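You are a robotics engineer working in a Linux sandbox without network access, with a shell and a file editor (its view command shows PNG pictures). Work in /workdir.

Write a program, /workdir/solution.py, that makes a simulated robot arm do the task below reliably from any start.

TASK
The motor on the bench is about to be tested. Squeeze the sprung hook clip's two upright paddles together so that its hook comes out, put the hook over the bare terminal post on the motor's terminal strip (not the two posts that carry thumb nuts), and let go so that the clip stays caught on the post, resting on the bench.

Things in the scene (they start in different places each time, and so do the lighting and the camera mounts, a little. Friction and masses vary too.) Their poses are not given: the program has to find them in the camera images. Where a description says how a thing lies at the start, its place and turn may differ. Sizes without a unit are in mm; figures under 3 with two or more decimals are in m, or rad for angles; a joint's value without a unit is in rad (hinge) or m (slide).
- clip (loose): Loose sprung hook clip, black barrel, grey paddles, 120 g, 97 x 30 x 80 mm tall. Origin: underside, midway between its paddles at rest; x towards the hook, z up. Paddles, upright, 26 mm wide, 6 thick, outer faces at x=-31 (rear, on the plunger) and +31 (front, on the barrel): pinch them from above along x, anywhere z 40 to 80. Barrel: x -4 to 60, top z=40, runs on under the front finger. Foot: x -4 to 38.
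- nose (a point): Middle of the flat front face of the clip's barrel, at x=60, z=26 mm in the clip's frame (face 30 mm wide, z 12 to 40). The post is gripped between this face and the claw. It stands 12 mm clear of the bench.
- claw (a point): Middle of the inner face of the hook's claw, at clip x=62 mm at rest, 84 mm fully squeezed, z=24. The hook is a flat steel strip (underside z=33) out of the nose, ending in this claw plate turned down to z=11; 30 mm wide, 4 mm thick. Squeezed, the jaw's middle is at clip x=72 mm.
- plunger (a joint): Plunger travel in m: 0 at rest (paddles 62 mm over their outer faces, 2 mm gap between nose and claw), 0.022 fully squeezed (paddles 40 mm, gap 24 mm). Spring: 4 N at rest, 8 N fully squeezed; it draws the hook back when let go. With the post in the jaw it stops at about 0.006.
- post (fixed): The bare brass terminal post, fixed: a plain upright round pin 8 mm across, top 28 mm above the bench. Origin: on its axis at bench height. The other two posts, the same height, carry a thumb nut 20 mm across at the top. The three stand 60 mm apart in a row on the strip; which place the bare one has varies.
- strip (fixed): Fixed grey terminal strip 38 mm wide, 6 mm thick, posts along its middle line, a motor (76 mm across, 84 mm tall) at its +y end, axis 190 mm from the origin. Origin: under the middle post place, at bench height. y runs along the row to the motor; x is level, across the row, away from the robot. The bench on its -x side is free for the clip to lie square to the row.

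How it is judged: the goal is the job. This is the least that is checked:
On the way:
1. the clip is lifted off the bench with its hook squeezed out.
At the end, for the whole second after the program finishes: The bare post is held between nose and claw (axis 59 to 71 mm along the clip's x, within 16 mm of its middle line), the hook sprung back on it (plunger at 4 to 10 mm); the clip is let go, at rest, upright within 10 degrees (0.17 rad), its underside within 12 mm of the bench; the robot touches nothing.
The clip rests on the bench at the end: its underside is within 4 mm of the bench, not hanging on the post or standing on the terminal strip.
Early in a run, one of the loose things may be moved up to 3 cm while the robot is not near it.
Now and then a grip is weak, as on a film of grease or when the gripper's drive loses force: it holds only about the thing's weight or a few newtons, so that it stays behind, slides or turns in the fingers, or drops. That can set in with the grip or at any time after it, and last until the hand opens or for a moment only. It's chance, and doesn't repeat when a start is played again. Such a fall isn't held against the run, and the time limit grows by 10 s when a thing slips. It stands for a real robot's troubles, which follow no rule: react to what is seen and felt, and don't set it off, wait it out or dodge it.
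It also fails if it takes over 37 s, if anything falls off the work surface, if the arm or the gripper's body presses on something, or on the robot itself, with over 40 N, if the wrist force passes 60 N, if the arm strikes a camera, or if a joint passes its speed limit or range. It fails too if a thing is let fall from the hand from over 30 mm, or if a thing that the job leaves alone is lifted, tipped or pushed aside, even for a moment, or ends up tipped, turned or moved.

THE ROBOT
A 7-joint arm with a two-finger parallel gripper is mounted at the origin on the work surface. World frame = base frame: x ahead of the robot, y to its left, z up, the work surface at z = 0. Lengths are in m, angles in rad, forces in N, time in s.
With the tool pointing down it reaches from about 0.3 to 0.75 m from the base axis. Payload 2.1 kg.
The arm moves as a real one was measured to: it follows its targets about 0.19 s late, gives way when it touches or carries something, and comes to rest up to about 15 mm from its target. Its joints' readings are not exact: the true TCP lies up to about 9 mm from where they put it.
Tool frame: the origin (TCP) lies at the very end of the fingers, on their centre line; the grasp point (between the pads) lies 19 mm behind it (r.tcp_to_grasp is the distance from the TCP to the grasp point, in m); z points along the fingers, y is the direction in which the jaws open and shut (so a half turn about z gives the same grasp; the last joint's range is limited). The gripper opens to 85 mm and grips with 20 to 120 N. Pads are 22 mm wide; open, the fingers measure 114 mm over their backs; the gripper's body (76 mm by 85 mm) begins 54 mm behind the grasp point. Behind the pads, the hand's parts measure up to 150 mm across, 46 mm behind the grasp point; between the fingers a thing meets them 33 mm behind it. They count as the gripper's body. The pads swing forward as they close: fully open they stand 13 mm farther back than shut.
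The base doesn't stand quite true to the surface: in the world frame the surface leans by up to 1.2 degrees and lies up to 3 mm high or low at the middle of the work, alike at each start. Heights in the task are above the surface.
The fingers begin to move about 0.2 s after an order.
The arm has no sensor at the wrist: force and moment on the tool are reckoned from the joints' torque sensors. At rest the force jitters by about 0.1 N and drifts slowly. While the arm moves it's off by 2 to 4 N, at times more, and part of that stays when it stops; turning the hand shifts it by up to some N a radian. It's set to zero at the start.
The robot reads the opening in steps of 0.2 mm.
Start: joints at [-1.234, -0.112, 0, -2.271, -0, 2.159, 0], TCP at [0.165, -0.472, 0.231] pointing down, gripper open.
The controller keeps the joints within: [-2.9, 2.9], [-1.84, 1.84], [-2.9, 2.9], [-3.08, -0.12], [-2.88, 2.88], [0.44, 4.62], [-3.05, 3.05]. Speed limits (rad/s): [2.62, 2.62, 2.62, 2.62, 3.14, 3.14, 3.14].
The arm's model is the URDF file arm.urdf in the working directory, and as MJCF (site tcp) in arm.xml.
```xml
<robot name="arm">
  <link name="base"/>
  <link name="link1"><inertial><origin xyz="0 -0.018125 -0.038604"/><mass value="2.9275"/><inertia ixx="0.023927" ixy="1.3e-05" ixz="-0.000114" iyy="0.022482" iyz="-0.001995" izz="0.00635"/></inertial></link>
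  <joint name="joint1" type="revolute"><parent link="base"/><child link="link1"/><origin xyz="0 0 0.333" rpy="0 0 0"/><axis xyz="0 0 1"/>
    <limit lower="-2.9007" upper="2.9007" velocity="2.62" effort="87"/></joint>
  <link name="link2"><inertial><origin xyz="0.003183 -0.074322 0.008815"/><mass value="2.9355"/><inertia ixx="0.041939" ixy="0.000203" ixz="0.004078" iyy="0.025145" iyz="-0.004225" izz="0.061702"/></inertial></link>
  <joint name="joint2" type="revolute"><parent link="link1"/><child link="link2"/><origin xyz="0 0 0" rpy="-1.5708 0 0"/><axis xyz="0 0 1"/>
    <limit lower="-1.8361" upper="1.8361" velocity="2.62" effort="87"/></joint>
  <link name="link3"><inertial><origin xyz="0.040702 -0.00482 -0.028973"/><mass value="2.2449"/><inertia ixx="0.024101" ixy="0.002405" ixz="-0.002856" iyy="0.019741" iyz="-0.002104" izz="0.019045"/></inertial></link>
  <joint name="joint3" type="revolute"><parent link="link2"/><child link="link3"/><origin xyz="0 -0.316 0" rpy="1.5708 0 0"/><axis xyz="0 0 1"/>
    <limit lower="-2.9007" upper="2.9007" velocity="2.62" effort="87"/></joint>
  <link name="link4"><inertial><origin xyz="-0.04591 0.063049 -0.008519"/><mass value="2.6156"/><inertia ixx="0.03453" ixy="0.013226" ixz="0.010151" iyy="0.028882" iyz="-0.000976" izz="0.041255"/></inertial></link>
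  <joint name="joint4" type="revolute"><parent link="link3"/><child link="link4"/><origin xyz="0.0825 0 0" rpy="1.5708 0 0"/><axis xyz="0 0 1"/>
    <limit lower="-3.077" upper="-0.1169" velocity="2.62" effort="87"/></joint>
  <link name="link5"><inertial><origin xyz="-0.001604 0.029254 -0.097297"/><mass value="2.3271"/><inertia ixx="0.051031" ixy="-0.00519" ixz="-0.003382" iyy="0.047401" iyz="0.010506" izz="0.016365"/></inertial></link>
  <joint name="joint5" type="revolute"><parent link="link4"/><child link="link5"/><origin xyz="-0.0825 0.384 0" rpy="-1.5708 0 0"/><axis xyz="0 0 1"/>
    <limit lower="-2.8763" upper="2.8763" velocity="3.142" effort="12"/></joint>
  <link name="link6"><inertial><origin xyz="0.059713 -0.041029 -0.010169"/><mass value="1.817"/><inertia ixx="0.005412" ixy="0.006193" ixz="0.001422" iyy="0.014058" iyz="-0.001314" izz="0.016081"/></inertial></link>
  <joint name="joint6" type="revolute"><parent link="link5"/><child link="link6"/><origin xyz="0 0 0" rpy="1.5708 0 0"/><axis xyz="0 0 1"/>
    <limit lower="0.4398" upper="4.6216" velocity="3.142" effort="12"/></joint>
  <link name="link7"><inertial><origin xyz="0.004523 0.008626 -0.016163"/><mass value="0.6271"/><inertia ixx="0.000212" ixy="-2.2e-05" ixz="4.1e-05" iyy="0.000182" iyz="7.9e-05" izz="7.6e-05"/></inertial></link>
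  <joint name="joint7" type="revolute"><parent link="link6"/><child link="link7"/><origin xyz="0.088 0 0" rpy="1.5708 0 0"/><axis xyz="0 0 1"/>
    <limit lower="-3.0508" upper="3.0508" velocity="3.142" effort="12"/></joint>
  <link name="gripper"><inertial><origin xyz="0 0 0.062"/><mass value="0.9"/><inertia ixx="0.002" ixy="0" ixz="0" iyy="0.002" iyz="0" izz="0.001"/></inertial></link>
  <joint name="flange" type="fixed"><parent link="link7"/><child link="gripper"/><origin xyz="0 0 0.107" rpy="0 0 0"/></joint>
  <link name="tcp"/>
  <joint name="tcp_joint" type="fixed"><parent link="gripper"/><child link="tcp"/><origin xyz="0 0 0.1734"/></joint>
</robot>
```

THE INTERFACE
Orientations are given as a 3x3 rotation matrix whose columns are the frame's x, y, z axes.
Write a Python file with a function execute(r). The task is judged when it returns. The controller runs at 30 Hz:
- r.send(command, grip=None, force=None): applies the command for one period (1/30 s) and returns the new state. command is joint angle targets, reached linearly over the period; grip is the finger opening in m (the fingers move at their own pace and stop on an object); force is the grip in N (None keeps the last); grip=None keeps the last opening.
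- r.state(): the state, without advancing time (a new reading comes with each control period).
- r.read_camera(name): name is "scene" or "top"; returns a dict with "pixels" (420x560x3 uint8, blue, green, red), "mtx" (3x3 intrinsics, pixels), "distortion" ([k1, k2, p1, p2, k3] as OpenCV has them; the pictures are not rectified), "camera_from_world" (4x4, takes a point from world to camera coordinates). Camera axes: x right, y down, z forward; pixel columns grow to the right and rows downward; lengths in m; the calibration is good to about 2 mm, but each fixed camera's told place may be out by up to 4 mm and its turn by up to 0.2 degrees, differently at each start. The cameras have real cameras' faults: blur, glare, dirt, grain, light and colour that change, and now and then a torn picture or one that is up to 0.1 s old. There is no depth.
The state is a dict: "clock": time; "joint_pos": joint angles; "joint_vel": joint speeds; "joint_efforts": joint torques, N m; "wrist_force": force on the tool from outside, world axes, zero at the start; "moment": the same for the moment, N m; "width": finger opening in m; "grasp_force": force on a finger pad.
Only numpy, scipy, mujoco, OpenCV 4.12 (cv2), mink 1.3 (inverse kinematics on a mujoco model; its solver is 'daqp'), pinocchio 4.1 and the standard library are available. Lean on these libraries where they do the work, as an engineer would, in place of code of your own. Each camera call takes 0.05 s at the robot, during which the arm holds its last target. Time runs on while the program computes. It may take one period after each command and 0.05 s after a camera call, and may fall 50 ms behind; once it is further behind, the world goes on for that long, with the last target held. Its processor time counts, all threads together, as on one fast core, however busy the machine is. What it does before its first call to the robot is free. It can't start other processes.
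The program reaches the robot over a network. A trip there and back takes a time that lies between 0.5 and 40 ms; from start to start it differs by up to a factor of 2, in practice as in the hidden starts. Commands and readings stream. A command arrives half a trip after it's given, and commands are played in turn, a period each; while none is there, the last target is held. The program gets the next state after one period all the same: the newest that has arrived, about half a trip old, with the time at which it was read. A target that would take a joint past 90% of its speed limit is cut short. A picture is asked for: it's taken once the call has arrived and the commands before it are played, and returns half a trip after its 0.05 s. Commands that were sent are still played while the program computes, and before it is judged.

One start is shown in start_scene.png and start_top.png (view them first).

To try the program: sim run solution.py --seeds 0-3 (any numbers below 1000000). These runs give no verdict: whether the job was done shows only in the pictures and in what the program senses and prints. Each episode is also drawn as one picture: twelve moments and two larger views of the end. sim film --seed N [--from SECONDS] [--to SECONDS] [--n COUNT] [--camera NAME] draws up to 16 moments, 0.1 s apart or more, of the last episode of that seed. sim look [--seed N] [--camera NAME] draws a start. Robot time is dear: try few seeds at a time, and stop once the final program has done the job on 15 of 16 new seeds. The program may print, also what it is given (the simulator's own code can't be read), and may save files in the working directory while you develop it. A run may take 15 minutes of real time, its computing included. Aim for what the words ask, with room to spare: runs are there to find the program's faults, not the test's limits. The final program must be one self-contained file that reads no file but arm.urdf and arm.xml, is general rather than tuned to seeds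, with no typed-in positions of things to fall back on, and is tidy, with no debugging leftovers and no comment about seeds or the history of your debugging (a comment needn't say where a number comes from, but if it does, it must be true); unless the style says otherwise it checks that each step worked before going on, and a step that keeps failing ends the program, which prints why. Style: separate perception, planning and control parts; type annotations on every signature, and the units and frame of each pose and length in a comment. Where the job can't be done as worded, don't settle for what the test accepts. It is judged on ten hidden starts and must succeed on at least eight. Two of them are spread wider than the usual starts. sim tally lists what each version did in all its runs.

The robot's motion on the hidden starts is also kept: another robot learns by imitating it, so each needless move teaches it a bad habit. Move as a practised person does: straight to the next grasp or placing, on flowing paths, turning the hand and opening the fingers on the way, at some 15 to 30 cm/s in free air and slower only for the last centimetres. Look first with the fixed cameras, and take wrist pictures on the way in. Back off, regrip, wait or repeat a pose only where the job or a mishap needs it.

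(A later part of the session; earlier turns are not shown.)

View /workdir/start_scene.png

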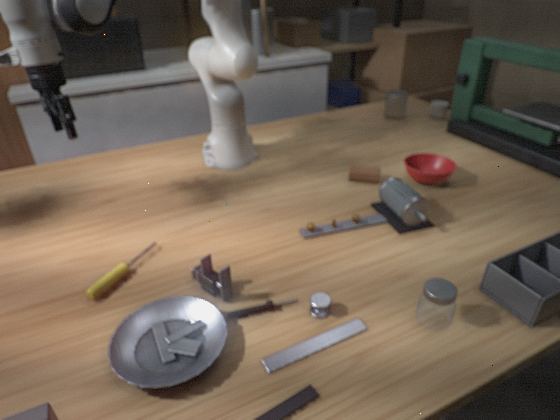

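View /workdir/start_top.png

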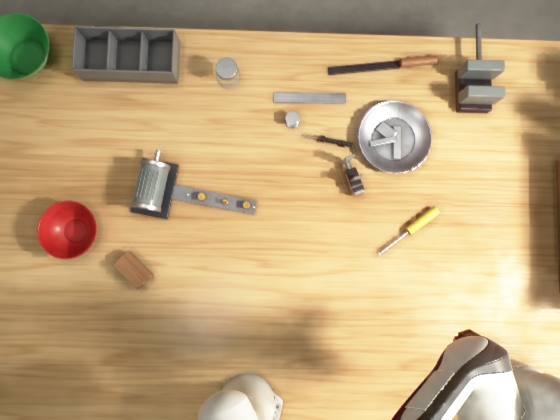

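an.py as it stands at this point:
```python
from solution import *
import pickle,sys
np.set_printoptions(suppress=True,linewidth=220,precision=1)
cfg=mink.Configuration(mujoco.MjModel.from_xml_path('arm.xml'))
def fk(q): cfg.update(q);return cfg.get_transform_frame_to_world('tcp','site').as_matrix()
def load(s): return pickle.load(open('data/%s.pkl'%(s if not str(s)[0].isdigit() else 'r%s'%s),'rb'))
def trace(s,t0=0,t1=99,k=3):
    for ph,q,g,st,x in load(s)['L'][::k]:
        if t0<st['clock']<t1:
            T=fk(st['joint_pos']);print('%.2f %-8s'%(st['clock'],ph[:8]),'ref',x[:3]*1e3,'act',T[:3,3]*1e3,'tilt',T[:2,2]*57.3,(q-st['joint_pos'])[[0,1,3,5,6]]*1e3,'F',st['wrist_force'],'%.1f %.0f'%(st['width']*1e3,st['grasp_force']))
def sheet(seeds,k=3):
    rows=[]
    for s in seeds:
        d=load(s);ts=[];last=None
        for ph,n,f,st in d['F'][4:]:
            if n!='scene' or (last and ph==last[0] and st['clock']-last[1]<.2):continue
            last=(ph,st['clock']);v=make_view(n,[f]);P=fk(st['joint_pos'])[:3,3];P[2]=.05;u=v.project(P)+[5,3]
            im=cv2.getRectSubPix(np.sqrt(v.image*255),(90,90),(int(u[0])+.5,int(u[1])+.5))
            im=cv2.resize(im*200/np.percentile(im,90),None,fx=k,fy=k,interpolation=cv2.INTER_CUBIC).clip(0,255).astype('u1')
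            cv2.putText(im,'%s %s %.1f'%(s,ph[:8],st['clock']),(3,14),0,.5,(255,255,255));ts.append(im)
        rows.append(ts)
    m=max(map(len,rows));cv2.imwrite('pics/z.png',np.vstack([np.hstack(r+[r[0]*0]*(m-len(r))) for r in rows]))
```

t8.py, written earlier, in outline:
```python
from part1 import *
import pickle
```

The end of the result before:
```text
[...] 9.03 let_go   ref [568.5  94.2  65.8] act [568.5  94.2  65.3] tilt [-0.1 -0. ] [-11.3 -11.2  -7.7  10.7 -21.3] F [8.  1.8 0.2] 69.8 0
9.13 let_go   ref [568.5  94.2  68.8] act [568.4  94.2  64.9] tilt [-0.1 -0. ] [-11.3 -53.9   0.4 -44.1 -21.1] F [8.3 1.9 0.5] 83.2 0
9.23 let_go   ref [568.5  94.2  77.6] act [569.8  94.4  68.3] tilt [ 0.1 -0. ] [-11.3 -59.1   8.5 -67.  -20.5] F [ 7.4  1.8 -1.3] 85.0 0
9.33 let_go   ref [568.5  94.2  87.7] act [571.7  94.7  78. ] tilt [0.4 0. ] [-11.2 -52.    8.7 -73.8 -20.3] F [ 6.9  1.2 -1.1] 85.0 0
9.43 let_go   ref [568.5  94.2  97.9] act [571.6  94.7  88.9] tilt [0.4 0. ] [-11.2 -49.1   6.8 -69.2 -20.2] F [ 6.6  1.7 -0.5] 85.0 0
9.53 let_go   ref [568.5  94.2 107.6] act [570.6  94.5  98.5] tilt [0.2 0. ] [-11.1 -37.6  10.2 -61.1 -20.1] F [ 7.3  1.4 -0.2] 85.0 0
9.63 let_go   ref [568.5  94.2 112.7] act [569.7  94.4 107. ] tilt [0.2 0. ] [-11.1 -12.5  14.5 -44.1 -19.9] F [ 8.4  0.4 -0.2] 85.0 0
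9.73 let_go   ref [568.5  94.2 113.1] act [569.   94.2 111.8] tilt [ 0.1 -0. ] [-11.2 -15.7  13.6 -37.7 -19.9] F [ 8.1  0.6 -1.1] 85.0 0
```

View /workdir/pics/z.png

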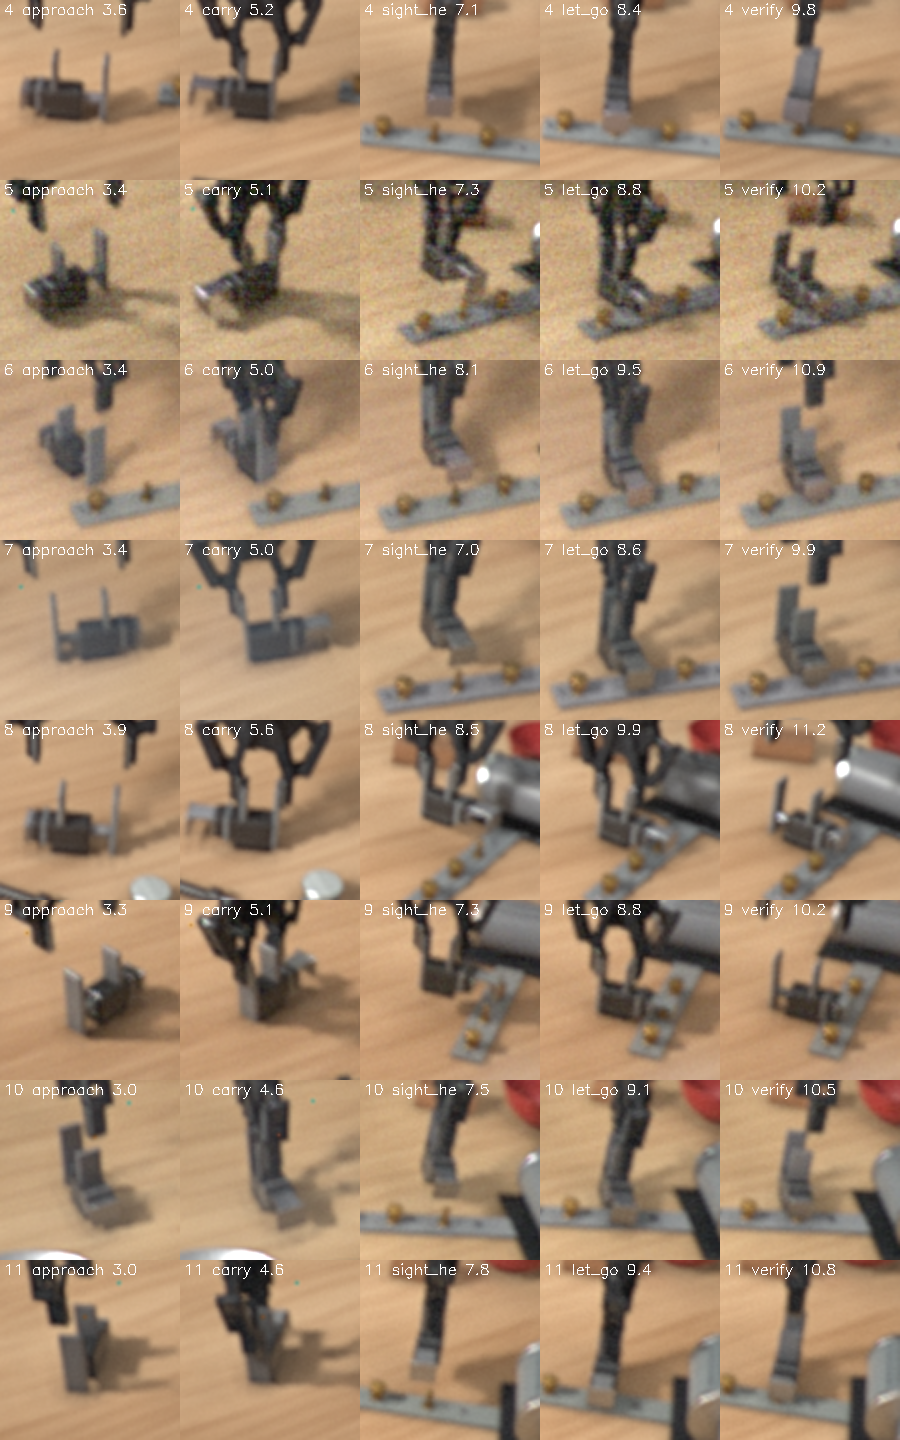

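```bash
cd /workdir; cat > t10.py <<'E'
from an import *
from t8 import overlay
ts=[]
for s in(4,10,11):
    d=load(s);F=[f for f in d['F'] if f[0]=='sight_held_clip'][:2];v=make_view('scene',[f[2] for f in F]);T=fk(F[-1][3]['joint_pos'])
    k=[e[0] for e in d['EV']].index('sight_held_clip')+1;fs=[f for f in d['FITS'] if f[0]==k]
    print(s,[(f[1]-f[3])[:3,3]*1e3 for f in fs],(fs[0][1]-T)[:3,3]*1e3)
    ts.append(overlay(v,[],T[:3,3]+[0,0,.02]));ts.append(overlay(v,[(clip_shape(.022),fs[1][1]),(hand_shape(.0383),fs[0][1])],T[:3,3]+[0,0,.02]))
    ts.append(overlay(make_view('scene',[f[2] for f in d['F'] if f[0]=='let_go']),[(clip_shape(.022),d['post']@pose_of([-.072,0,0]))],T[:3,3]))
    v=make_view('scene',[f[2] for f in d['F'][-2:]]);ts.append(overlay(v,[],T[:3,3]));ts.append(overlay(v,[(clip_shape(.006),d['FITS'][-1][1])],T[:3,3]))
cv2.imwrite('pics/z.png',np.vstack([np.hstack(ts[i*5:i*5+5]) for i in range(3)]))
for s in range(4,12):print(s,[(round(l[3]['width']*1e3,1),round(l[3]['grasp_force'],1)) for l in load(s)['L'] if l[0]=='let_go' and .045<l[3]['width']<.07])
E
python3 t10.py
```

View /workdir/pics/z.png

```text
4 [array([-6.3,  1.1, 10.4]), array([ 5.4,  1.9, -5.3])] [-12.7   5.1   9.5]
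10 [array([-4.6,  2. ,  9.4]), array([-1.9, -4. , -2.4])] [-9.9  7.9  7.3]
11 [array([-6.1, -0.2,  7.3]), array([-2.7, -3.7, -0.9])] [-12.5   0.8   5.3]
4 [(45.0, 6.5), (47.4, 6.2), (49.7, 5.8), (52.0, 5.4), (54.3, 5.1), (56.6, 4.7), (58.9, 4.2), (61.4, 3.7), (65.1, 0.2), (69.8, 0.1)]
5 [(45.3, 6.6), (47.6, 4.2), (49.9, 3.1), (52.2, 2.9), (54.5, 2.8), (56.8, 2.6), (59.1, 2.5), (61.7, 0.3), (65.4, 0.0), (70.0, 0.0)]
6 [(46.9, 6.3), (49.2, 5.7), (51.5, 5.5), (53.8, 4.5), (56.1, 2.3), (58.4, 0.0), (61.0, 0.0), (64.7, 0.0), (69.3, 0.0)]
7 [(45.0, 6.4), (47.4, 6.4), (49.7, 5.6), (52.0, 5.5), (54.3, 3.0), (56.6, 2.5), (58.9, 0.0), (61.4, 0.0), (65.1, 0.0), (69.8, 0.0)]
8 [(45.0, 6.9), (47.4, 6.7), (49.7, 5.9), (52.0, 5.4), (54.3, 4.3), (56.6, 1.0), (58.9, 0.0), (61.4, 0.0), (65.1, 0.0), (69.8, 0.0)]
9 [(46.9, 6.5), (49.2, 5.5), (51.5, 5.6), (53.8, 5.2), (56.1, 1.1), (58.4, 0.0), (61.0, 0.0), (64.7, 0.0), (69.3, 0.0)]
10 [(47.1, 4.0), (49.4, 3.4), (51.7, 2.9), (54.1, 2.7), (56.4, 2.6), (58.7, 2.5), (61.2, 0.2), (64.9, 0.0), (69.5, 0.0)]
11 [(47.1, 3.2), (49.4, 3.8), (51.7, 4.4), (54.1, 3.1), (56.4, 1.0), (58.7, 0.2), (61.2, 0.0), (64.9, 0.0), (69.5, 0.0)]
```

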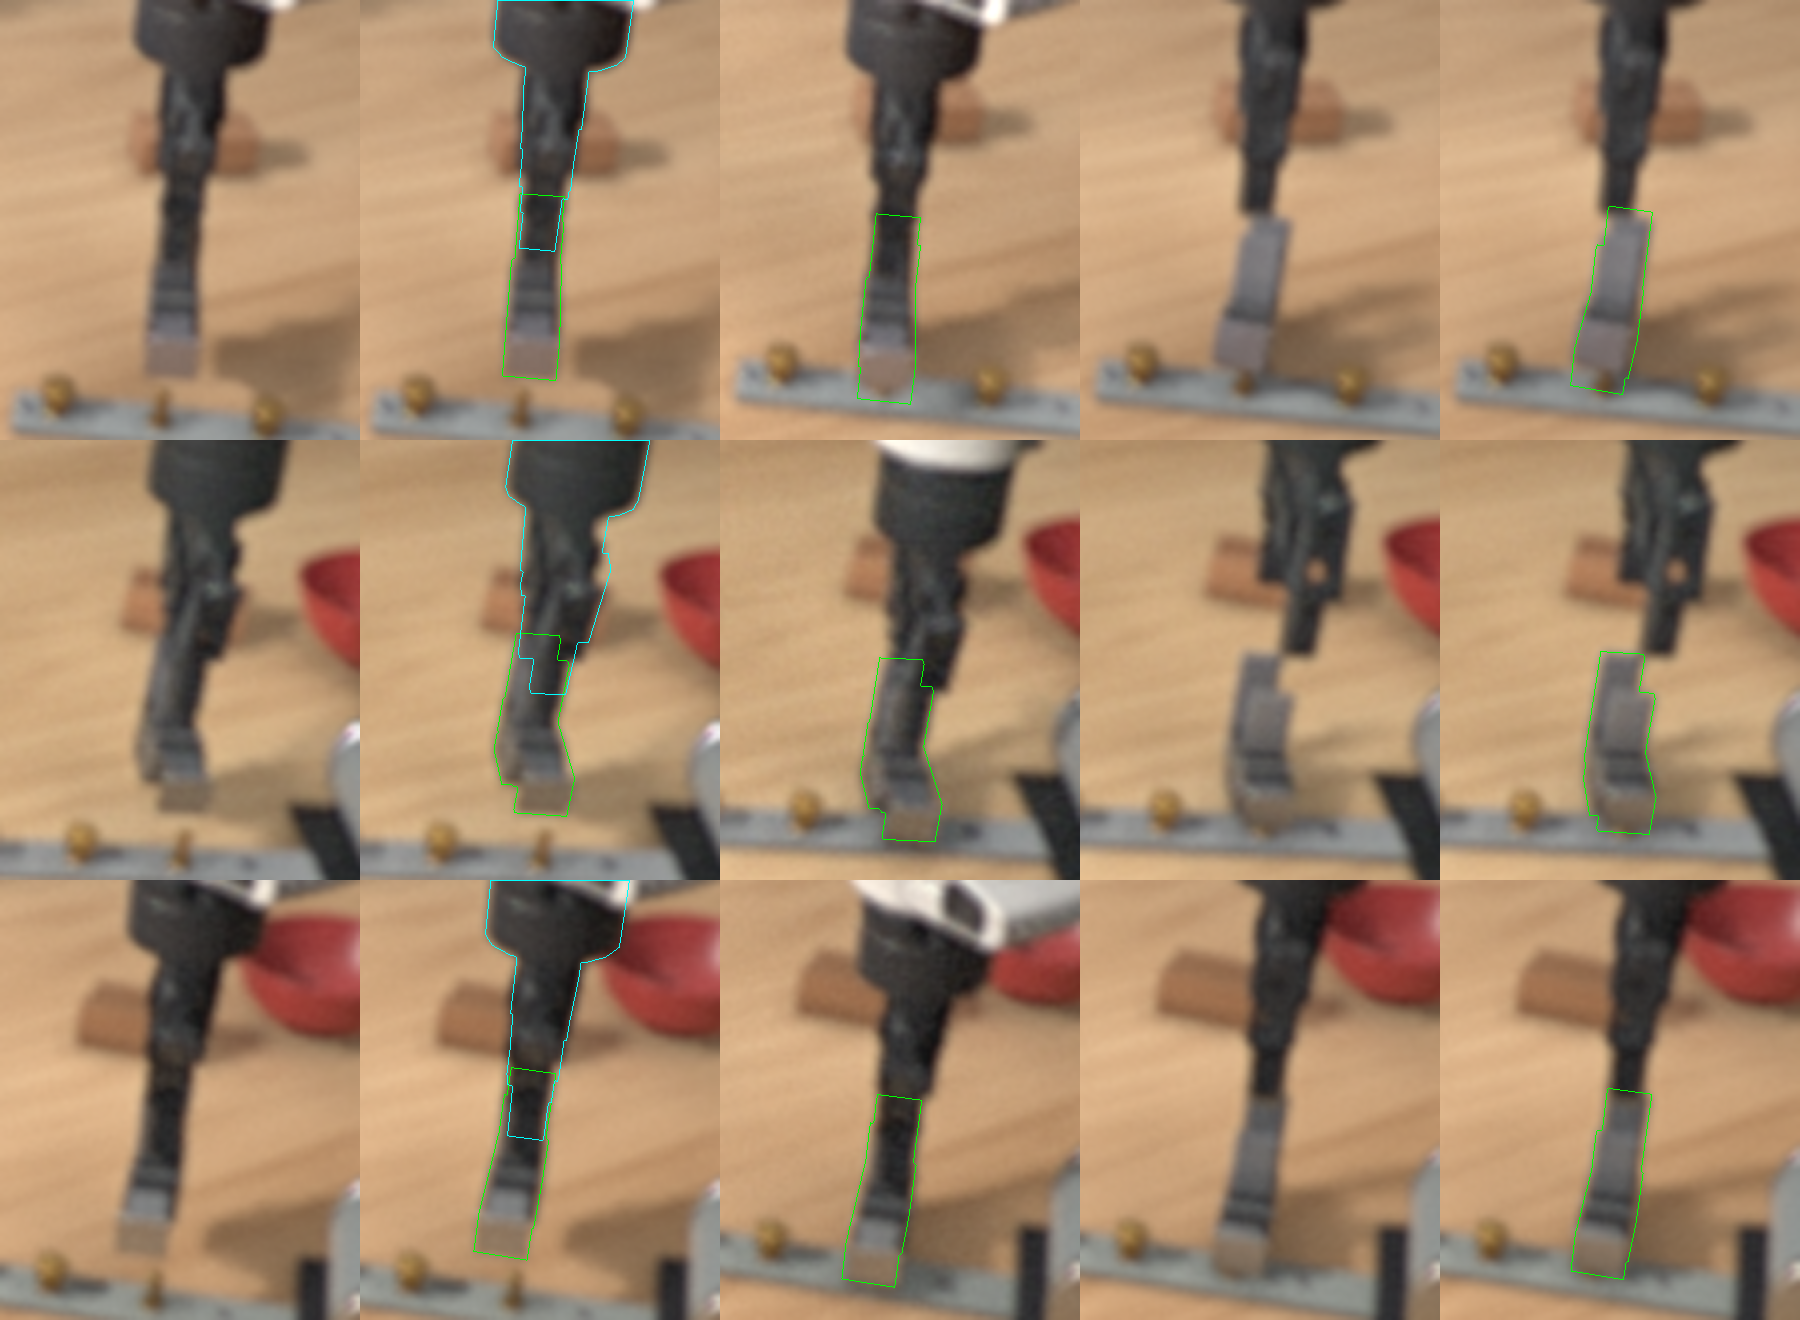

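```bash
cd /workdir; cat > t11.py <<'E'
from an import *
cv2.setNumThreads(1);no=lambda:0
G=dict(ft=7.5,fb=14,fw=10,sw=16,sr=5,cw=12,cr=6,dw=7,dr=4,ow=8,orr=6,bz=-124,br=36,pz=-82,px=16,py=27,tx=28,ty=34,tz=-108)
def hs(opening,g):
    half = opening / MM / 2
    inner, outer = np.array([13.2, -101.7]), np.array([30.6, -107.7]);link, crank, coupler = 57.5, 31.7, 47.6
    knuckle = inner + [half - 5.7, np.sqrt(link**2 - (half - 5.7) ** 2)];heel = knuckle + [18, -6.5]
    reach = np.linalg.norm(heel - outer);u = (heel - outer) / reach
    along = (reach**2 + crank**2 - coupler**2) / (2 * reach)
    elbow = outer + along * u + np.sqrt(crank**2 - along**2) * np.array([u[1], -u[0]])
    finger = [half, knuckle[1]] + np.array([[0, 5], [g['fb'], 5], [g['ft'], 44.5], [0, 44.5]])
    parts = [(finger, g['fw']), (bar(inner, knuckle, g['sr']), g['sw']), (bar(outer, elbow, g['dr']), g['dw']),(bar(elbow, heel, g['cr']), g['cw']), (bar(heel, knuckle, g['orr']), g['ow'])]
    return Shape([prism((o * [s, 1])[::s], 0, (-d, d), BLACK) for o, d in parts for s in (1, -1)]+[cylinder(2,(0,0),g['br'],(-150,g['bz']),BLACK),
       prism(np.array([[g['bz'],-g['tx']],[g['tz'],-g['px']],[g['tz'],g['px']],[g['bz'],g['tx']]]),1,(-g['ty'],g['ty']),BLACK),
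       box((-g['px'],g['px']),(-g['py'],g['py']),(g['tz'],g['pz']),BLACK)])
D=[]
for s in range(12):
    d=load(s);names=[e[0] for e in d['EV']]
    for ph in('approach','sight_held_clip'):
        F=[f for f in d['F'] if f[0]==ph][:2];v=make_view('scene',[f[2] for f in F]);T=fk((F[0][3]['joint_pos']+F[1][3]['joint_pos'])/2)
        fs=[f for f in d['FITS'] if f[0]==names.index(ph)+1];H=[f for f in fs if f[4]==360][0][1];C=min([f for f in fs if f[4]!=360],key=lambda f:f[2])[1]
        H=H.copy();H[:3,:3]=T[:3,:3]
        D.append([s,ph,v,T,F[1][3]['width'],[(WRIST,H),(clip_shape(.022*(ph!='approach')),C)],H])
def one(d,g): return fit([d[2]],(hs(d[4],g),d[6]),np.c_[d[2].across(d[6][:3,3])*.02,np.zeros((2,3))],no,d[5])
def cost(g): return np.mean([np.log(one(d,g).misfit) for d in D])
def report(g):
    for a,b in zip(D[::2],D[1::2]):
        o=[];
        for d in(a,b):
            r=one(d,g);d[6]=r.pose;o.append(d[2].project(r.pose[:3,3])-d[2].project(d[3][:3,3]));ray=d[3][:3,3]-d[2].eye
            print(d[0],'view %3.0f'%np.degrees(np.arccos(abs(ray[:2]@d[3][:2,1])/np.linalg.norm(ray[:2]))),o[-1],'%.3f'%r.misfit,end=' | ')
        print('diff',o[1]-o[0])
if __name__=='__main__':
    from multiprocessing import Pool
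    g=G;report(g)
    for st in(3,2,1.5,1):
        for d in D:d[6]=one(d,g).pose
        best=cost(g)
        with Pool(4) as p:
            for k in g:
                H=[{**g,k:g[k]+m*st} for m in(-1.5,-.5,.5,1.5)];c=p.map(cost,H);i=np.argmin(c)
                if c[i]<best-.003:best,g=c[i],H[i]
        print(np.exp(best),g,flush=True)
    report(g)
E
time OMP_NUM_THREADS=1 python3 t11.py
```

```text
0 view  51 [-0.1 -1.2] 0.049 | 0 view  21 [-1.2 -2.8] 0.042 | diff [-1.2 -1.6]
1 view  69 [1.2 2. ] 0.048 | 1 view  58 [0.3 1.2] 0.049 | diff [-0.9 -0.9]
2 view  27 [ 0.7 -2.5] 0.080 | 2 view  21 [-1.5 -4. ] 0.054 | diff [-2.2 -1.5]
3 view  31 [ 0.8 -0.6] 0.070 | 3 view  61 [-0.2 -0.2] 0.042 | diff [-1.   0.4]
4 view  83 [ 0.4 -1.1] 0.033 | 4 view   3 [-1.1 -5.2] 0.030 | diff [-1.5 -4.1]
5 view  62 [-0. -0.] 0.045 | 5 view  40 [-1.6 -2. ] 0.041 | diff [-1.6 -2. ]
6 view  37 [-0.9 -1.2] 0.052 | 6 view  21 [-1.5 -3.1] 0.060 | diff [-0.6 -1.9]
7 view  87 [ 0.6 -0.1] 0.036 | 7 view  21 [-0.4 -3.1] 0.032 | diff [-1.1 -3. ]
8 view  85 [0.6 2.4] 0.031 | 8 view  63 [-1.4  2.6] 0.048 | diff [-2.   0.2]
9 view  47 [ 0.5 -1.7] 0.054 | 9 view  76 [-1.7 -0.7] 0.054 | diff [-2.2  1.1]
10 view  16 [ 2.4 -0.7] 0.074 | 10 view  13 [ 0.3 -3.4] 0.044 | diff [-2.1 -2.7]
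11 view  21 [-0.8 -0.5] 0.057 | 11 view   2 [-3.  -4.4] 0.057 | diff [-2.3 -3.9]
0.02974856490189294 {'ft': 6.0, 'fb': 14, 'fw': 8.5, 'sw': 11.5, 'sr': 5, 'cw': 10.5, 'cr': 6, 'dw': 2.5, 'dr': 4, 'ow': 3.5, 'orr': 6, 'bz': -119.5, 'br': 36, 'pz': -80.5, 'px': 16, 'py': 25.5, 'tx': 23.5, 'ty': 29.5, 'tz': -112.5}
0.02455158647834744 {'ft': 6.0, 'fb': 14, 'fw': 8.5, 'sw': 11.5, 'sr': 5, 'cw': 10.5, 'cr': 5.0, 'dw': 5.5, 'dr': 4, 'ow': 3.5, 'orr': 6, 'bz': -122.5, 'br': 36, 'pz': -79.5, 'px': 16, 'py': 26.5, 'tx': 20.5, 'ty': 26.5, 'tz': -115.5}
0.02190919473097969 {'ft': 6.0, 'fb': 14, 'fw': 8.5, 'sw': 11.5, 'sr': 5, 'cw': 11.25, 'cr': 5.0, 'dw': 4.75, 'dr': 4, 'ow': 3.5, 'orr': 6, 'bz': -124.75, 'br': 36, 'pz': -79.5, 'px': 15.25, 'py': 26.5, 'tx': 18.25, 'ty': 24.25, 'tz': -115.5}
0.020137650362481736 {'ft': 6.0, 'fb': 14, 'fw': 8.5, 'sw': 12.0, 'sr': 5.5, 'cw': 11.25, 'cr': 5.0, 'dw': 4.25, 'dr': 4.5, 'ow': 3.5, 'orr': 6, 'bz': -126.25, 'br': 36, 'pz': -79.5, 'px': 15.25, 'py': 26.5, 'tx': 16.75, 'ty': 22.75, 'tz': -114.0}
0 view  51 [-0.1 -0.8] 0.024 | 0 view  21 [-1.6 -1.1] 0.006 | diff [-1.5 -0.3]
1 view  69 [1.3 2.5] 0.042 | 1 view  58 [0.1 1.8] 0.017 | diff [-1.2 -0.7]
2 view  27 [ 0.7 -1.8] 0.025 | 2 view  21 [-1.8 -2.2] 0.007 | diff [-2.4 -0.4]
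3 view  31 [ 0.8 -0.1] 0.028 | 3 view  61 [-0.5  0.5] 0.019 | diff [-1.3  0.6]
4 view  83 [ 0.2 -1.1] 0.029 | 4 view   3 [-1.4 -2. ] 0.013 | diff [-1.6 -0.8]
5 view  62 [-0.   0.4] 0.037 | 5 view  40 [-1.8 -0.1] 0.027 | diff [-1.8 -0.5]
6 view  37 [-1.2 -0.7] 0.016 | 6 view  21 [-1.6 -1.2] 0.007 | diff [-0.4 -0.6]
7 view  87 [ 0.7 -0.1] 0.033 | 7 view  21 [-0.6 -0.7] 0.008 | diff [-1.4 -0.6]
8 view  85 [0.4 2.4] 0.030 | 8 view  63 [-1.5  2.6] 0.033 | diff [-1.8  0.1]
9 view  47 [ 0.7 -0.9] 0.031 | 9 view  76 [-1.9 -0.3] 0.028 | diff [-2.5  0.6]
10 view  16 [ 2.8 -0.2] 0.021 | 10 view  13 [-0.  -0.8] 0.012 | diff [-2.8 -0.7]
11 view  21 [-0.7  0.1] 0.016 | 11 view   2 [-3.5 -0.1] 0.052 | diff [-2.8 -0.2]

real	0m21.179s
user	1m7.590s
sys	0m0.501s
```

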